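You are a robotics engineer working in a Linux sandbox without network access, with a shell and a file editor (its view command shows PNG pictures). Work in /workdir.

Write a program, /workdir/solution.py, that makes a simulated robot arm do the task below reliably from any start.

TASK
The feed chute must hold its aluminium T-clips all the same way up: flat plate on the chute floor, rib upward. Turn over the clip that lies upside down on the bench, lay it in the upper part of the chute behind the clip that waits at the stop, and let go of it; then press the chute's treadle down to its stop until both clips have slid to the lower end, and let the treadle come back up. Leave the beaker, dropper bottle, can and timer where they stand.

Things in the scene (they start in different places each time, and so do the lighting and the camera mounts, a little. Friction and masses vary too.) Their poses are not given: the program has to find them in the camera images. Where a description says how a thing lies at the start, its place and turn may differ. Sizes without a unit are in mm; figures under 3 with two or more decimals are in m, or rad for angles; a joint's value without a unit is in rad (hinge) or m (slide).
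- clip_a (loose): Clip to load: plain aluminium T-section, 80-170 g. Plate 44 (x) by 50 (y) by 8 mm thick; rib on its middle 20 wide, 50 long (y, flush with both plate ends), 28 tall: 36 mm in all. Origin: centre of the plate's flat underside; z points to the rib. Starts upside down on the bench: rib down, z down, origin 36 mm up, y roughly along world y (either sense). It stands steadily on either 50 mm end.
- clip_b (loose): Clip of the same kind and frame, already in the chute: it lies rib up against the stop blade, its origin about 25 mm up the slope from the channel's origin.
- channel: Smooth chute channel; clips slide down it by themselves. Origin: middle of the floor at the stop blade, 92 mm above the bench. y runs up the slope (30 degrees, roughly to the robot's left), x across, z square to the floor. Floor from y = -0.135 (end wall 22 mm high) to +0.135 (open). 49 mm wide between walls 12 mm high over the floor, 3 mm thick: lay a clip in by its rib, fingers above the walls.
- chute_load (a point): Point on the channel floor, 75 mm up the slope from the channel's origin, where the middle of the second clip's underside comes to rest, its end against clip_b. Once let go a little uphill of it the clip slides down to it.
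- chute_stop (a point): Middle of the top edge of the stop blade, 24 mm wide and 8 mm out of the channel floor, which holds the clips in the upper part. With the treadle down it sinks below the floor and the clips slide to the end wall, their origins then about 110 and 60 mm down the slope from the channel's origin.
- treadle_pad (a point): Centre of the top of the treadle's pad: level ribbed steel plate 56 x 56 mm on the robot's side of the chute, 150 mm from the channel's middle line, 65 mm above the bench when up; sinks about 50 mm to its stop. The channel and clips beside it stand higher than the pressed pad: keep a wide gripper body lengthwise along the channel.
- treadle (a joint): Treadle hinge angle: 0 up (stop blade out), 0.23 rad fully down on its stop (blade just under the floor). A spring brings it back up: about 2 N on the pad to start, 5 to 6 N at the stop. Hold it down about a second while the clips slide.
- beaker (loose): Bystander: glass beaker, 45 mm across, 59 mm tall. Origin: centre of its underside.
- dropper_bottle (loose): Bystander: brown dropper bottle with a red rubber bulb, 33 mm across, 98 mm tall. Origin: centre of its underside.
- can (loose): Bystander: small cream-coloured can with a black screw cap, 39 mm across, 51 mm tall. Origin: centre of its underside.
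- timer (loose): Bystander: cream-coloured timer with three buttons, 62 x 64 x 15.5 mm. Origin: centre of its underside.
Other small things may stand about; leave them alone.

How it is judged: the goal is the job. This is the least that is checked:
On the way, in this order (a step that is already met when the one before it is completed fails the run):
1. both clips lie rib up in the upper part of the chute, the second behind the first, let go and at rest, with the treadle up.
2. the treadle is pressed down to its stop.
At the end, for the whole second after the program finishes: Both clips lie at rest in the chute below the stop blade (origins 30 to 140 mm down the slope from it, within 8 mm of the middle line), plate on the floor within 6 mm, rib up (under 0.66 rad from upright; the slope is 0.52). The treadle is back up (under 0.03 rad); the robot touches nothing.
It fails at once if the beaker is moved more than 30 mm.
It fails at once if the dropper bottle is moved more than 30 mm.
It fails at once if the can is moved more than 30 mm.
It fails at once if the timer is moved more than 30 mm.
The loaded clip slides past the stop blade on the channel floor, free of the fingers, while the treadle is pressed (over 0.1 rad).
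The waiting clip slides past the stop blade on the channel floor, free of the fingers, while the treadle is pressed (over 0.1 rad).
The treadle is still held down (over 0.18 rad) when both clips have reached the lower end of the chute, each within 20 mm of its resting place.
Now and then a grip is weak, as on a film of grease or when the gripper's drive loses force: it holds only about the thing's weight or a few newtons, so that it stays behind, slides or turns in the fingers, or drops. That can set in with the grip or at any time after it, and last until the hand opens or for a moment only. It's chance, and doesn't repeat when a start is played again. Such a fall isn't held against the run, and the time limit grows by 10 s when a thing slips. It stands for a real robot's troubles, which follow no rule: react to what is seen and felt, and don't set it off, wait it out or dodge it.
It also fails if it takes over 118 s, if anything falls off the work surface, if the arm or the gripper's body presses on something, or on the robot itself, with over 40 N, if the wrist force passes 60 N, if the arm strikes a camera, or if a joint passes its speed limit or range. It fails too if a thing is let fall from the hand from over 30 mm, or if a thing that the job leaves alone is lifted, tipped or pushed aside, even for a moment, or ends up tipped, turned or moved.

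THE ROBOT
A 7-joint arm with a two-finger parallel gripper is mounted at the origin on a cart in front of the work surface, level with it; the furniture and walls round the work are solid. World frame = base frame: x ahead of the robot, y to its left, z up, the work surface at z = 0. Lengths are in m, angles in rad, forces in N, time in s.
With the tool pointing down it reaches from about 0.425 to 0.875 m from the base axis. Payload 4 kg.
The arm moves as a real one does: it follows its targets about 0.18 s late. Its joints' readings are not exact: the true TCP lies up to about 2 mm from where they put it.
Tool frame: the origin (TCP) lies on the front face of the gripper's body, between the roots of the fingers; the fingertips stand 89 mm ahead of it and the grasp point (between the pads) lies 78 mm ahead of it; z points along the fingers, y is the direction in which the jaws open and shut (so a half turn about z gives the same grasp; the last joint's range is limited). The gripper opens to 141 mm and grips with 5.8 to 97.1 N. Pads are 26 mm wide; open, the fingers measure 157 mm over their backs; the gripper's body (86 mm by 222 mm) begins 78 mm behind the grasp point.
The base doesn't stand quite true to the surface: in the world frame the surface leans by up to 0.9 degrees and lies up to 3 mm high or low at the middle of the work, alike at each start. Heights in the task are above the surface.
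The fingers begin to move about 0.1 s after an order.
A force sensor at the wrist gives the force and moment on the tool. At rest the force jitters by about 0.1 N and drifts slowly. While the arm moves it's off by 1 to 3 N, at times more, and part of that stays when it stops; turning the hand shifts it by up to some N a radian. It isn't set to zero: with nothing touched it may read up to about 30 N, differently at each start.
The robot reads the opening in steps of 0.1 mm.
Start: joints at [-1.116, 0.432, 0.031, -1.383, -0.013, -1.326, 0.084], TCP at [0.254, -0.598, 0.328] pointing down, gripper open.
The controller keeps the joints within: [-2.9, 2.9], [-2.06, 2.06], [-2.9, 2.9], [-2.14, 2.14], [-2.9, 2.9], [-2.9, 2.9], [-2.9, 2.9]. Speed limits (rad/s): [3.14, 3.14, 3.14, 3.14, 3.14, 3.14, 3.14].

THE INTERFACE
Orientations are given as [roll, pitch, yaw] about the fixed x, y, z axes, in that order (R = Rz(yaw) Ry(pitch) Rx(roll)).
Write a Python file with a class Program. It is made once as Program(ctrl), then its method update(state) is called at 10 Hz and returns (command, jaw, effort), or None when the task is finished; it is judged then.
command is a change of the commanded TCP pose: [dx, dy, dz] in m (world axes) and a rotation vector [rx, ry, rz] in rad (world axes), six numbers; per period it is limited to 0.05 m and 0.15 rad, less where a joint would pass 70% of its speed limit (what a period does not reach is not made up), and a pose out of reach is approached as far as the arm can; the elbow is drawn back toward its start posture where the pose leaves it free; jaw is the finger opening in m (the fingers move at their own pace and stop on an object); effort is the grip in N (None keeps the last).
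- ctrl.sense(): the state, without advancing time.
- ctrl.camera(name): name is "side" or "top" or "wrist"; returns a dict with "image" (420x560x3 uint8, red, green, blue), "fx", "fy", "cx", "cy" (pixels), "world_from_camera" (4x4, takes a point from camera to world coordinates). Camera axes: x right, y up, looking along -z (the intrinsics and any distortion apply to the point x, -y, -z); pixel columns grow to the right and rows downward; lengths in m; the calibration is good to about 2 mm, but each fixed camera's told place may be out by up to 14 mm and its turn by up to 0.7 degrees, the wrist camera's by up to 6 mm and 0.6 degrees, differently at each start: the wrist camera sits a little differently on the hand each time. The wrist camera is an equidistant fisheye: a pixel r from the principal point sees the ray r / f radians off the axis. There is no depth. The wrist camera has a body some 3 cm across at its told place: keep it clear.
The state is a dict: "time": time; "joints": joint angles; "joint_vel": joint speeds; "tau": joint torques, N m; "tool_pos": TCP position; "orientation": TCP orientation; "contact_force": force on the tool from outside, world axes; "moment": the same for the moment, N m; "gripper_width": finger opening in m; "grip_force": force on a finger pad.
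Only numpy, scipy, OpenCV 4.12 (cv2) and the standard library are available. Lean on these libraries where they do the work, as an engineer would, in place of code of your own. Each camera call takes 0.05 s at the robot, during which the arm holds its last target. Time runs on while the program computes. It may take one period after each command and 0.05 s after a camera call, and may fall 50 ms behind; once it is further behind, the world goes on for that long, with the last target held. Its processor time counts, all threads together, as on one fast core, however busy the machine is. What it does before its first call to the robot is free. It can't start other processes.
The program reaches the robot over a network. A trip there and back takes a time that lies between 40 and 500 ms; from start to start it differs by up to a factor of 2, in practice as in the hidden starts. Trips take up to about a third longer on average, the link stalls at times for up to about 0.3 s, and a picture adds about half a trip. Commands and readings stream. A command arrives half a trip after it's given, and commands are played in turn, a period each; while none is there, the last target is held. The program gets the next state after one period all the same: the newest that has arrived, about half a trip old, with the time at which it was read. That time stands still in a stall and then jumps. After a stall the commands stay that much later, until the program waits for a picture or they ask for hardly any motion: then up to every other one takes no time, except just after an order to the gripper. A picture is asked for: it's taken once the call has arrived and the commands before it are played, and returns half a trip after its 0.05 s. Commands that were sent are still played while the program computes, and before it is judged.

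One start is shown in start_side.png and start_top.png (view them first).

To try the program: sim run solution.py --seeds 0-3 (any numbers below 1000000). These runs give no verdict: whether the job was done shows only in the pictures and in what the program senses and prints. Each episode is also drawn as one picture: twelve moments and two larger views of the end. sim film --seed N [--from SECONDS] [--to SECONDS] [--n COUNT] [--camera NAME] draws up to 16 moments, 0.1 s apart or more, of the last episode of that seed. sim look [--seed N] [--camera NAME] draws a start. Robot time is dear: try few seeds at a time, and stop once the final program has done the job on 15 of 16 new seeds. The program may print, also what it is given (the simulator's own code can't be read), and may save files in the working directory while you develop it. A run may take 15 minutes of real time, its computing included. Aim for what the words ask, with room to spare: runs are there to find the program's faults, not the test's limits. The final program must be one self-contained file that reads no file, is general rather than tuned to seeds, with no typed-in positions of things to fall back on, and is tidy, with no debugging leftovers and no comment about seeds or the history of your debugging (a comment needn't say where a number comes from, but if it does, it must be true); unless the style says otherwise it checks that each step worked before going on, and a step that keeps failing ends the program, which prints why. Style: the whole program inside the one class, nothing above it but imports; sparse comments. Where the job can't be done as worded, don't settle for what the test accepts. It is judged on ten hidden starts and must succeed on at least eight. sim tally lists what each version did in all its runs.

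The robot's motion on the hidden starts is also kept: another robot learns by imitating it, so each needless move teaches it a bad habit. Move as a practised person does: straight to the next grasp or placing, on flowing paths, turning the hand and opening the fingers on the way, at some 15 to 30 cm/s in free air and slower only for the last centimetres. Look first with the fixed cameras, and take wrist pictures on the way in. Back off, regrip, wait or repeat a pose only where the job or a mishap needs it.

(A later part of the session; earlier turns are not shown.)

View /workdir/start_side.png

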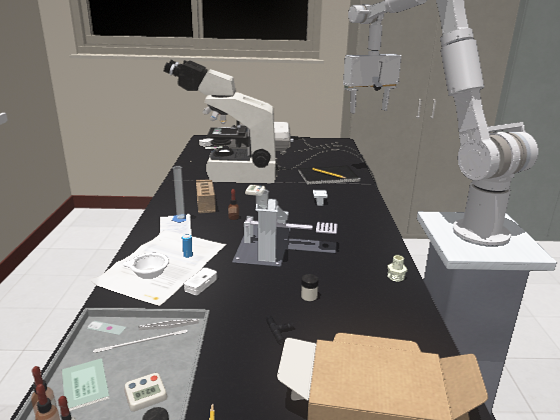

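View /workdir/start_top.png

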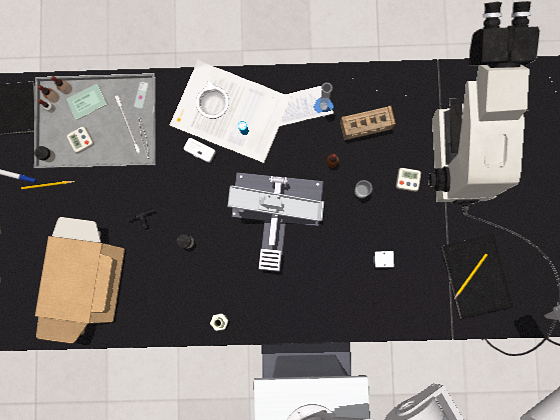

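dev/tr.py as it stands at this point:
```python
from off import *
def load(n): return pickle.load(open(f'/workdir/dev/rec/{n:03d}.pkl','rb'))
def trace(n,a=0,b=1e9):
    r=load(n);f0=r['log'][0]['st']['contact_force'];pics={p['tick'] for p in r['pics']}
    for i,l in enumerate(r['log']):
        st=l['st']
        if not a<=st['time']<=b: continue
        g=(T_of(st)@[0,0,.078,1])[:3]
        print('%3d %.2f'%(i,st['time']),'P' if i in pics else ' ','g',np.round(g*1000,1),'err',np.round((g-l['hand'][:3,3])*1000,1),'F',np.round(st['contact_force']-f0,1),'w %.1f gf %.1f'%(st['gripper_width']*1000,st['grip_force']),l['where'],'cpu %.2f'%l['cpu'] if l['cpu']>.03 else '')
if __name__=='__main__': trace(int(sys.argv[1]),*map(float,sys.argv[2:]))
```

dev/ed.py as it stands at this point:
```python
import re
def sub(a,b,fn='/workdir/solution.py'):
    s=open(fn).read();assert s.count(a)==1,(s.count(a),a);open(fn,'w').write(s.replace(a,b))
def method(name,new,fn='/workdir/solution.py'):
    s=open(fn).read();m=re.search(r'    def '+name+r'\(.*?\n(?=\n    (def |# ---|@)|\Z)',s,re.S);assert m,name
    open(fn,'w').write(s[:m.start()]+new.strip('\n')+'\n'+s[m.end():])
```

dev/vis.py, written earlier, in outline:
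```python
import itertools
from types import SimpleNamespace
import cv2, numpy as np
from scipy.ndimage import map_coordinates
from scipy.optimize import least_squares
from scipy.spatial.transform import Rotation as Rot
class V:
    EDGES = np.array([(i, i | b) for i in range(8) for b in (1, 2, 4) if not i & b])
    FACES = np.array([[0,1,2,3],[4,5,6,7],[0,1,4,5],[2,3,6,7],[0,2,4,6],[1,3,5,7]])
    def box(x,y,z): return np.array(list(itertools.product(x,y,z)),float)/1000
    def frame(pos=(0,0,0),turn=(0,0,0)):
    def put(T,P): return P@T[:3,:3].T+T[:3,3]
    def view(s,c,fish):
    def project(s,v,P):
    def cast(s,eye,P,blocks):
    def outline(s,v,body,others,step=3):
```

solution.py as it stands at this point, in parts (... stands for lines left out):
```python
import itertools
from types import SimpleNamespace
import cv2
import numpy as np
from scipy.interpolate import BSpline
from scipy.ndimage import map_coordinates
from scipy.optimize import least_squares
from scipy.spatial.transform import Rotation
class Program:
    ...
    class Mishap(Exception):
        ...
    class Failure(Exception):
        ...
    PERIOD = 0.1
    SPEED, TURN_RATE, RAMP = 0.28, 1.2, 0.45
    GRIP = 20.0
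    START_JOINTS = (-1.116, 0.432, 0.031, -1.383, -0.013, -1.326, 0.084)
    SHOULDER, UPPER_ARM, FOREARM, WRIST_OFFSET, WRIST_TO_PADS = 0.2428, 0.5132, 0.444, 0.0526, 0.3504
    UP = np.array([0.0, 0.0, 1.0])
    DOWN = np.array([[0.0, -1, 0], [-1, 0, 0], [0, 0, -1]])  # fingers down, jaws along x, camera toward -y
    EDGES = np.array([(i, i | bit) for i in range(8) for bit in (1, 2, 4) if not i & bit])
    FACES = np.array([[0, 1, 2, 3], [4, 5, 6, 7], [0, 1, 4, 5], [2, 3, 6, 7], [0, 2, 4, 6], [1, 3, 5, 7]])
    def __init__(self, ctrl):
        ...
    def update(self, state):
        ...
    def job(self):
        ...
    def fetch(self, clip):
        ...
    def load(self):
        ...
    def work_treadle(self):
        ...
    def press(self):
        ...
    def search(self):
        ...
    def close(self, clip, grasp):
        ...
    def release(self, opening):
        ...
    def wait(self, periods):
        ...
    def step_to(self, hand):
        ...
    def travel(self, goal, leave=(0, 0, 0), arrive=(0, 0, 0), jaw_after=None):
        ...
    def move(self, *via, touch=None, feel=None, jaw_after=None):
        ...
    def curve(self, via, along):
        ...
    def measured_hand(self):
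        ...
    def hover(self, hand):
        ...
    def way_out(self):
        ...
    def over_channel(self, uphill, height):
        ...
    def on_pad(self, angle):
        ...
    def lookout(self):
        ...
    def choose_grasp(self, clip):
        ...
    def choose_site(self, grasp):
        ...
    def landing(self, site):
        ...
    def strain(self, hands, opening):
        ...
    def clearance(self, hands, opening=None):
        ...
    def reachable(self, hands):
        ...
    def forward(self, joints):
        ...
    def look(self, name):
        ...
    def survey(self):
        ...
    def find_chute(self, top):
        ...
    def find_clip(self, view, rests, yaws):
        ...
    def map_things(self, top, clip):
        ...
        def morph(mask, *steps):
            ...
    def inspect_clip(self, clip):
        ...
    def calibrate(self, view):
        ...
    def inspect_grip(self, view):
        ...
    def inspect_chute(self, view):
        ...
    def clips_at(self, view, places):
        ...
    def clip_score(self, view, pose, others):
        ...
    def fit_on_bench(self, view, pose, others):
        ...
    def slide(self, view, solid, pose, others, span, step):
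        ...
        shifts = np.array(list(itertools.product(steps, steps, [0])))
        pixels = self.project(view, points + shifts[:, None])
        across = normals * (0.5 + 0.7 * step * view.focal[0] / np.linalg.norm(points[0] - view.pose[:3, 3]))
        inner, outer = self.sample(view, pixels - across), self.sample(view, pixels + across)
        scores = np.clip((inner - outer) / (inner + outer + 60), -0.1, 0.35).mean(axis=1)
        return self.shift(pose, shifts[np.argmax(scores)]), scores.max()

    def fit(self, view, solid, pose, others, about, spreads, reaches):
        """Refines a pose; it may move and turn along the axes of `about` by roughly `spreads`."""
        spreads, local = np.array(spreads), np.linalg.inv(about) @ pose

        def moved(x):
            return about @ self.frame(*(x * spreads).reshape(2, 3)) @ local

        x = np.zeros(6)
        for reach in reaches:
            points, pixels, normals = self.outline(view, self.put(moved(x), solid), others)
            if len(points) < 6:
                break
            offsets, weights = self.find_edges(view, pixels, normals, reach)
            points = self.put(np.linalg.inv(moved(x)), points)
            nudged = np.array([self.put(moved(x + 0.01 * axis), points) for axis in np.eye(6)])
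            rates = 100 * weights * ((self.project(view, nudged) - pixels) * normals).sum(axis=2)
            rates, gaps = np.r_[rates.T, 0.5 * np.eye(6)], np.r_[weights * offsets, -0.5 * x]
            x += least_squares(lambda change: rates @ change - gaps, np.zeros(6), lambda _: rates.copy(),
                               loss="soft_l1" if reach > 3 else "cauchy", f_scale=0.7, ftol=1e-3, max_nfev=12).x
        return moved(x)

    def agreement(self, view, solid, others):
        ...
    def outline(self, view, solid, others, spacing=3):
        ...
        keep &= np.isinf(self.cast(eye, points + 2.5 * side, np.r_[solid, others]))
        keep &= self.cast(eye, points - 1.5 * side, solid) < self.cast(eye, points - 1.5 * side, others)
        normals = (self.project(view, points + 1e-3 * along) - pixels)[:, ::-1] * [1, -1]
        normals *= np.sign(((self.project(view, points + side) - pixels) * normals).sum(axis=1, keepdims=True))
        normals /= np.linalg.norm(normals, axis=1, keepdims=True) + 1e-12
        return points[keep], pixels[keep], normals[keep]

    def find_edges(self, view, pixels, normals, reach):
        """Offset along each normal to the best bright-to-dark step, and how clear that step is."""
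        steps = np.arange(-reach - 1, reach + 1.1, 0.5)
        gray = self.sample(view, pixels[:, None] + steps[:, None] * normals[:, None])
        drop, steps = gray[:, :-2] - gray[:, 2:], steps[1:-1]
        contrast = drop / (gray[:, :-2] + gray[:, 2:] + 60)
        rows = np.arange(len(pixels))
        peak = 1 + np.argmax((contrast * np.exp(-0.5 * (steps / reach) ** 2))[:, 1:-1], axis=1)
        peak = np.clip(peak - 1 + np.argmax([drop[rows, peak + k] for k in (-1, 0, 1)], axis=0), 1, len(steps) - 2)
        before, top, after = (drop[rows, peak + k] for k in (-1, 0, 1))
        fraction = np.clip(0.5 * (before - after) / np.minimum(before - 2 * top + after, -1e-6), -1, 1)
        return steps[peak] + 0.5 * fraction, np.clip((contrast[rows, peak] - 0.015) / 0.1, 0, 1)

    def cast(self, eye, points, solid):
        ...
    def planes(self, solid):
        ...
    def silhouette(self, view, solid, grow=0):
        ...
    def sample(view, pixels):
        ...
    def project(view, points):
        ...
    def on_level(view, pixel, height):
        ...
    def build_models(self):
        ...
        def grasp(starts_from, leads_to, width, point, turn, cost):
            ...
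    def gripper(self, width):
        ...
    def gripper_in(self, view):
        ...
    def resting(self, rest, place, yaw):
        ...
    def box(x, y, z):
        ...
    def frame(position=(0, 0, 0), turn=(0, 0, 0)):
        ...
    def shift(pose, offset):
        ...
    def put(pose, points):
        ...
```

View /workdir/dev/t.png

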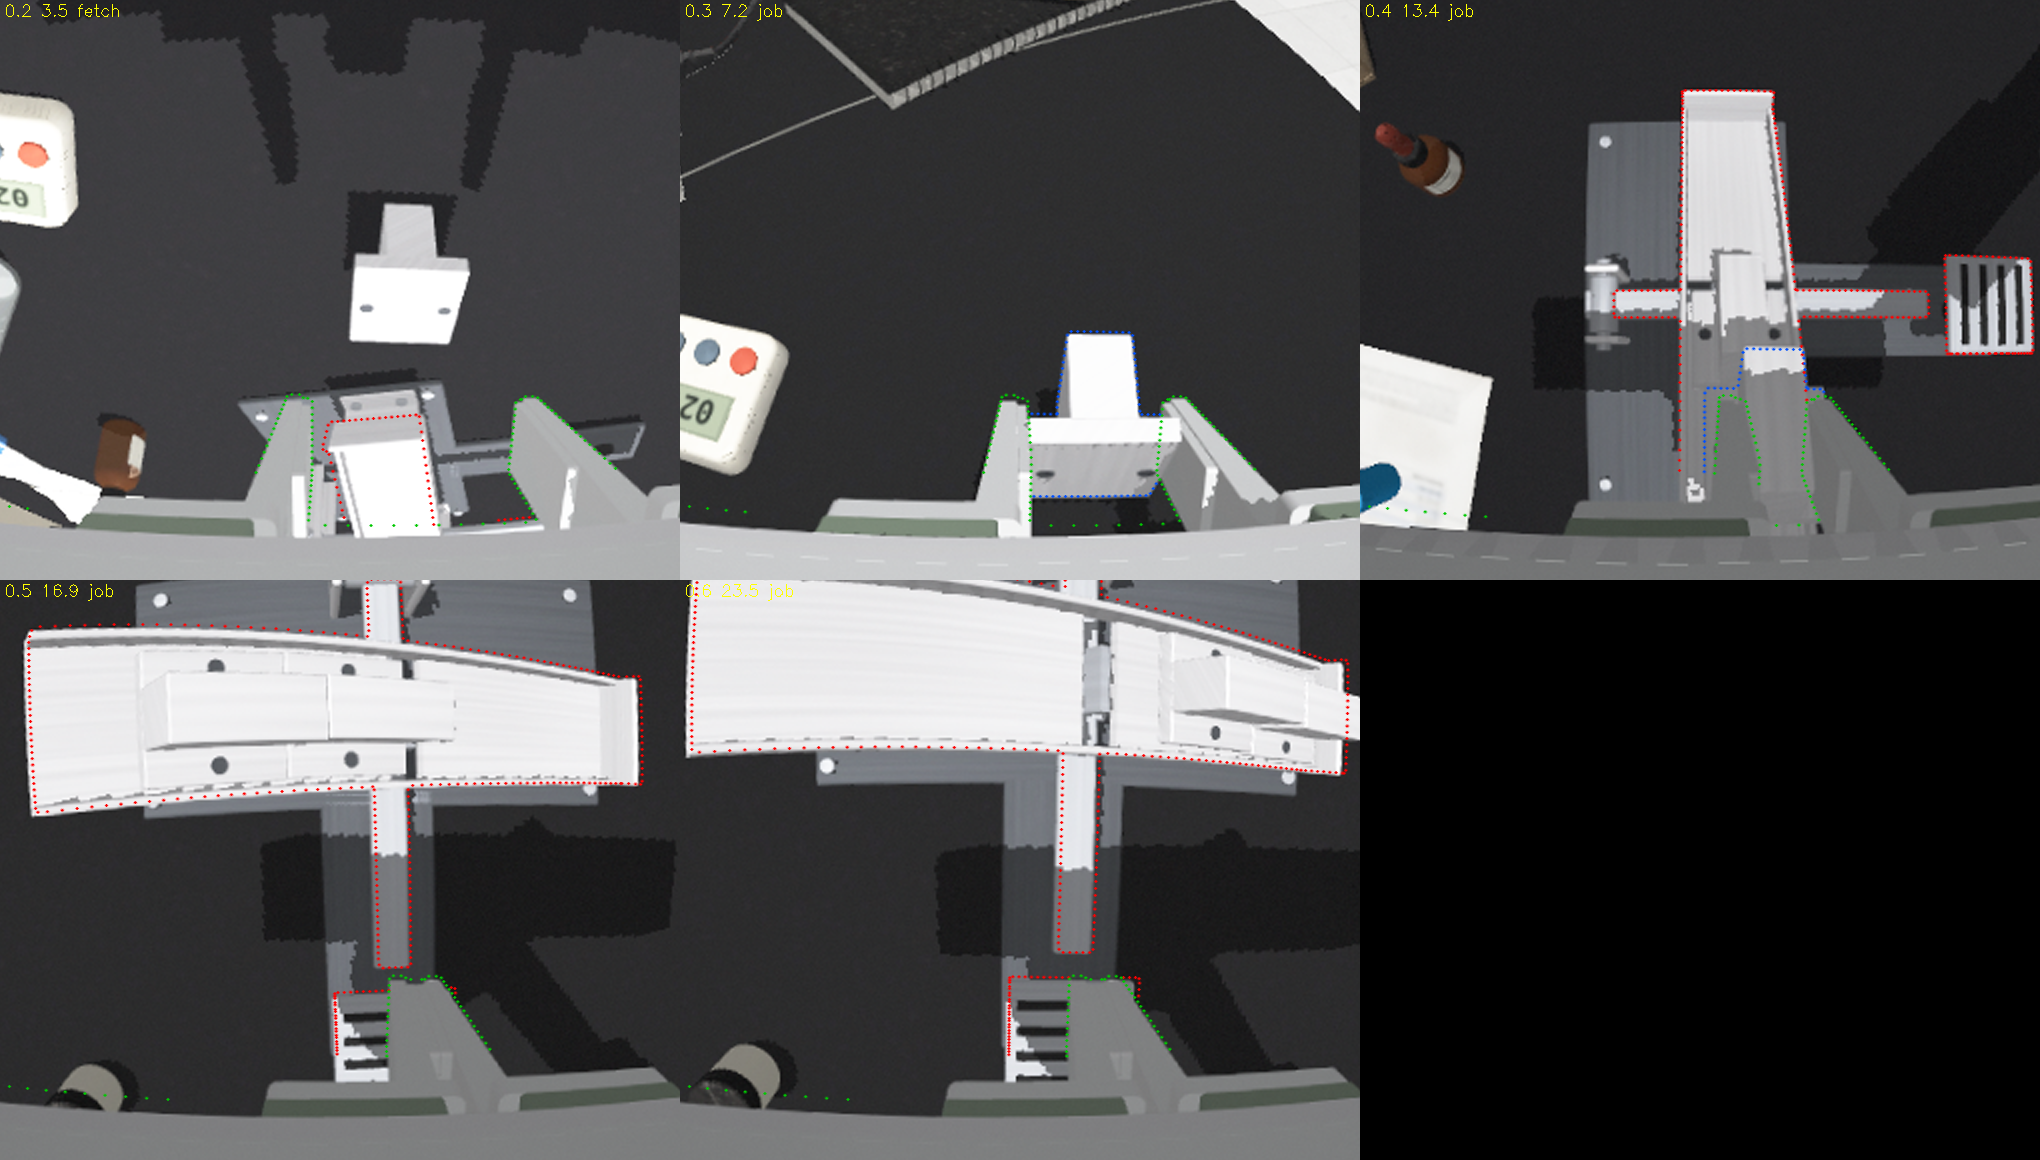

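```bash
cd /workdir/dev; export OMP_NUM_THREADS=1; cat > t2.py <<'E'
from tr import *
r=load(0);m=r['end']['mounts'];D=np.linalg.inv(m['told'])@m['true'];print(m['told'],D[:3,3]*1000,np.degrees(Rot.from_matrix(D[:3,:3]).as_rotvec()))
print(r['end']);g=pickle.load(open('g0.pkl','rb'));print({k:round(float(g[k]),2) for k in 'mx my mz ma mb mc bz bx'.split()})
p=Program(Fake());pc=r['pics'][2];p.ctrl=type('C',(),dict(camera=lambda s,n:pc['cam'],sense=lambda s:pc['state']))();p.mounts=dict(told=m['told'],true=m['told']);v=p.look('wrist')
im=cv2.resize(v.rgb[...,::-1],None,fx=3,fy=3,interpolation=cv2.INTER_CUBIC);G=p.gripper_in(v);dots(p,v,im,G[:5],G[5:],3)
p.calibrate(v);G=p.gripper_in(v);dots(p,v,im,G[:5],G[5:],3,(0,255,0));cv2.imwrite('t.png',im[600:1080])
E
python3 t2.py
```

View /workdir/dev/t.png

```text
[[ 0.0006  0.971   0.239   0.076 ]
 [ 1.     -0.0006 -0.0001 -0.0234]
 [ 0.      0.239  -0.971  -0.1845]
 [ 0.      0.      0.      1.    ]] [-3.6612 -0.0006  3.8076] [ 0.3452 -0.499   0.7602]
{'bench_z': np.float64(-0.000809672513351109), 'mounts': {'told': array([[ 0.0006,  0.971 ,  0.239 ,  0.076 ],
       [ 1.    , -0.0006, -0.0001, -0.0234],
       [ 0.    ,  0.239 , -0.971 , -0.1845],
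       [ 0.    ,  0.    ,  0.    ,  1.    ]]), 'true': array([[ 0.0156,  0.9723,  0.2331,  0.0769],
       [ 0.9999, -0.0139, -0.0088, -0.027 ],
       [-0.0053,  0.2332, -0.9724, -0.1882],
       [ 0.    ,  0.    ,  0.    ,  1.    ]])}, 'top_error': array([-0.0054, -0.0035, -0.    ]), 'chute': array([[ 0.9839,  0.1789,  0.0044,  0.6055],
       [-0.1789,  0.9839, -0.002 ,  0.1025],
       [-0.0047,  0.0012,  1.    ,  0.0027],
       [ 0.    ,  0.    ,  0.    ,  1.    ]]), 'pad_lean': 0.0}
{'mx': -2.51, 'my': 0.65, 'mz': -0.06, 'ma': 0.44, 'mb': -0.42, 'mc': -0.32, 'bz': -17.52, 'bx': 25.0}
```

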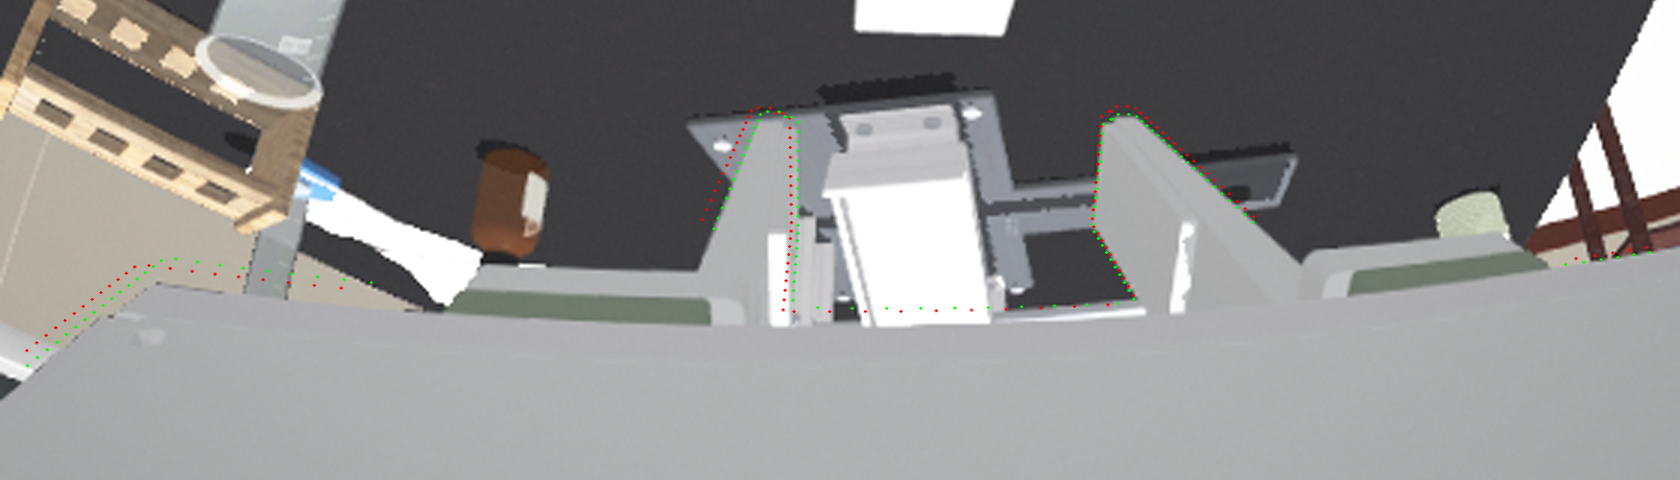

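```bash
cd /workdir/dev; export OMP_NUM_THREADS=1; cat > e4.py <<'E'
from ed import *
sub('''    def find_edges(self, view, pixels, normals, reach):
        """Offset along each normal to the best bright-to-dark step, and how clear that step is."""''','''    def find_edges(self, view, pixels, normals, reach, either_way=False):
        """Offset along each normal to the best step (bright to dark, or either way), and how clear it is."""''')
sub('''        contrast = drop / (gray''','''        if either_way:
            drop = np.abs(drop)
        contrast = drop / (gray''')
sub("def fit(self, view, solid, pose, others, about, spreads, reaches):","def fit(self, view, solid, pose, others, about, spreads, reaches, either_way=False):")
sub("self.find_edges(view, pixels, normals, reach)","self.find_edges(view, pixels, normals, reach, either_way)")
E
python3 e4.py; cat > geo4.py <<'E'
from tr import *
from vis import V
from scipy.optimize import least_squares
p=Program(Fake());s=V();box=p.box
def grip(w,g):
    h=w*500
    f=box((-g['fw'],g['fw']),(h+3,h+g['ft']),(-60,11));f[[2,6],1]=(h+g['fr'])/1000
    pad=box((-13,13),(h+g['pi'],h+3),(-42,g['pz']));sl=box((-14,16),(h+3,h+55),(-95,-57));m=[1,-1,1]
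    return np.array([f,f*m,pad,pad*m,box((-27,g['bx']),(-g['by'],g['by']),(-206,g['bz']))]),np.array([sl,sl*m])
def chute(g):
    ch=p.put(p.slope,np.array([box((-27.5,27.5),(-135,135),(-g['th'],12)),box((-27.5,27.5),(-138,-135),(-g['th'],22))]))
    return np.r_[ch,[box((-178,-122),(-28,28),(65-g['pt'],65)),box((-g['lx'],64),(-g['lw'],g['lw']),(55,g['lz']))]]
def bundle(sets,free=True,verbose=True):
    g=dict(fw=13,ft=8,fr=12,pz=8,pi=0,bx=25,by=111,bz=-95.5,th=4,pt=2,lx=110,lw=7,lz=65,sx=0,sy=0,z0=0,bias=0)
    sig={k:(1.5 if free else .001) for k in g};sig.update(sx=.6,sy=.6,z0=4,bx=.001,pi=.001)
    if not free:g.update(pickle.load(open('g1.pkl','rb')))
    V_=[]
    for i,(pics,told,true,C) in enumerate(sets):
        D=np.linalg.inv(told)@true
        for j,x in enumerate(np.r_[D[:3,3]*1000,np.degrees(Rot.from_matrix(D[:3,:3]).as_rotvec())]):g[f'm{i}_{j}']=x;sig[f'm{i}_{j}']=5 if j<3 else 1
        for k,x in zip('xyw',(C[0,3]*1000,C[1,3]*1000,yaw(C))):g[f'c{i}{k}']=x;sig[f'c{i}{k}']=10
        for cam,w,ch,held in pics:
            v=s.view(cam,True);V_.append((i,v,cam['world_from_camera'],told,w,ch,held))
    keys=list(g);x0=np.array([g[k] for k in keys],float);S=np.array([sig[k] for k in keys]);x=x0.copy()
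    def parts(g,item):
        i,v,T,told,w,ch,held=item;m=np.array([g[f'm{i}_{j}'] for j in range(6)]);v.T=T@p.frame(m[:3]/1000,np.radians(m[3:]))
        H=T@np.linalg.inv(told);G,sl=[p.put(H,b) for b in grip(w,g)]
        C=p.frame((.6,0,g['z0']/1000),np.radians([g['sx'],g['sy'],0]))@p.frame((g[f'c{i}x']/1000-.6,g[f'c{i}y']/1000,0),(0,0,np.radians(g[f'c{i}w'])))
        cb=p.put(C,chute(g));hc=p.put(H@held,p.clip) if held is not None else p.nothing
        return v,[(G,np.r_[sl,cb,hc])]*(ch!=2)+[(cb,np.r_[G,sl,hc])]*(ch>0)
    for reach in (4,3,2,2):
        g=dict(zip(keys,x));obs=[]
        for k,item in enumerate(V_):
            v,ps=parts(g,item)
            for j,(b,o) in enumerate(ps):
                P,uv,n,e,u=s.outline(v,b,o)
                if len(P)<3: continue
                off,w=p.find_edges(v,uv,n,reach,len(b)==5);obs.append((k,j,e,u,uv+off[:,None]*n,n,w,len(b)))
        def res(x,split=False):
            g=dict(zip(keys,x));out=[];cache={}
            for k,j,e,u,t,n,w,_ in obs:
                if k not in cache:cache[k]=parts(g,V_[k])
                v,ps=cache[k];E=ps[j][0][:,s.EDGES].reshape(-1,2,3)[e];P=E[:,0]+u[:,None]*(E[:,1]-E[:,0])
                out.append(w*(((s.project(v,P)-t)*n).sum(1)+g['bias']))
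            return out if split else np.r_[np.concatenate(out),(x-x0)/S*.5]
        x=least_squares(res,x,loss='cauchy',f_scale=.5,x_scale=S,max_nfev=8).x
    g=dict(zip(keys,x))
    if verbose:
        print({k:round(float(v),2) for k,v in g.items() if k[0]!='m' and k[0]!='c'});print([(o[0],o[7],round(float(np.median(abs(r))),2)) for o,r in zip(obs,res(x,True))])
    return g
if __name__=='__main__':
    log,pics=pickle.load(open('p1.pkl','rb'));W=[q for q in pics if q[0]=='wrist'];r=load(0);told=r['end']['mounts']['told']
    true=told@p.frame((-.0025,.00065,0),np.radians([.44,-.42,-.32]))
    L=[(W[k][1],W[k][2]['gripper_width'],c,None) for k,c in ((0,0),(1,0),(2,2),(3,0),(4,1),(5,1),(6,1))]
    L+=[(q['cam'],q['state']['gripper_width'],1,q['before'].get('held')) for q in r['pics'][4:]]
    g=bundle([(L,told,true,p.frame((.6038,.102,0),(0,0,np.radians(-11.35))))]);print(np.round([g[f'm0_{j}'] for j in range(6)],2),g['c0x'],g['c0y'],g['c0w'])
E
python3 geo4.py
```

```text
{'fw': 12.73, 'ft': 8.1, 'fr': 12.18, 'pz': 10.43, 'pi': -0.0, 'bx': 25.0, 'by': 112.21, 'bz': -95.33, 'th': 5.17, 'pt': 3.6, 'lx': 109.6, 'lw': 7.62, 'lz': 64.17, 'sx': 0.23, 'sy': 0.31, 'z0': -0.23, 'bias': -0.27}
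[(0, 5, 0.18), (1, 5, 0.15), (2, 4, 0.2), (3, 5, 0.14), (4, 5, 0.19), (4, 4, 0.27), (5, 5, 0.19), (5, 4, 0.18), (6, 5, 0.14), (6, 4, 0.18), (7, 5, 0.18), (7, 4, 0.23), (8, 5, 0.14), (8, 4, 0.2), (9, 5, 0.14), (9, 4, 0.25)]
[-2.45  1.08  0.86  0.38 -0.4  -0.34] 604.0788327023702 102.02184221442998 -11.375939880394318
```

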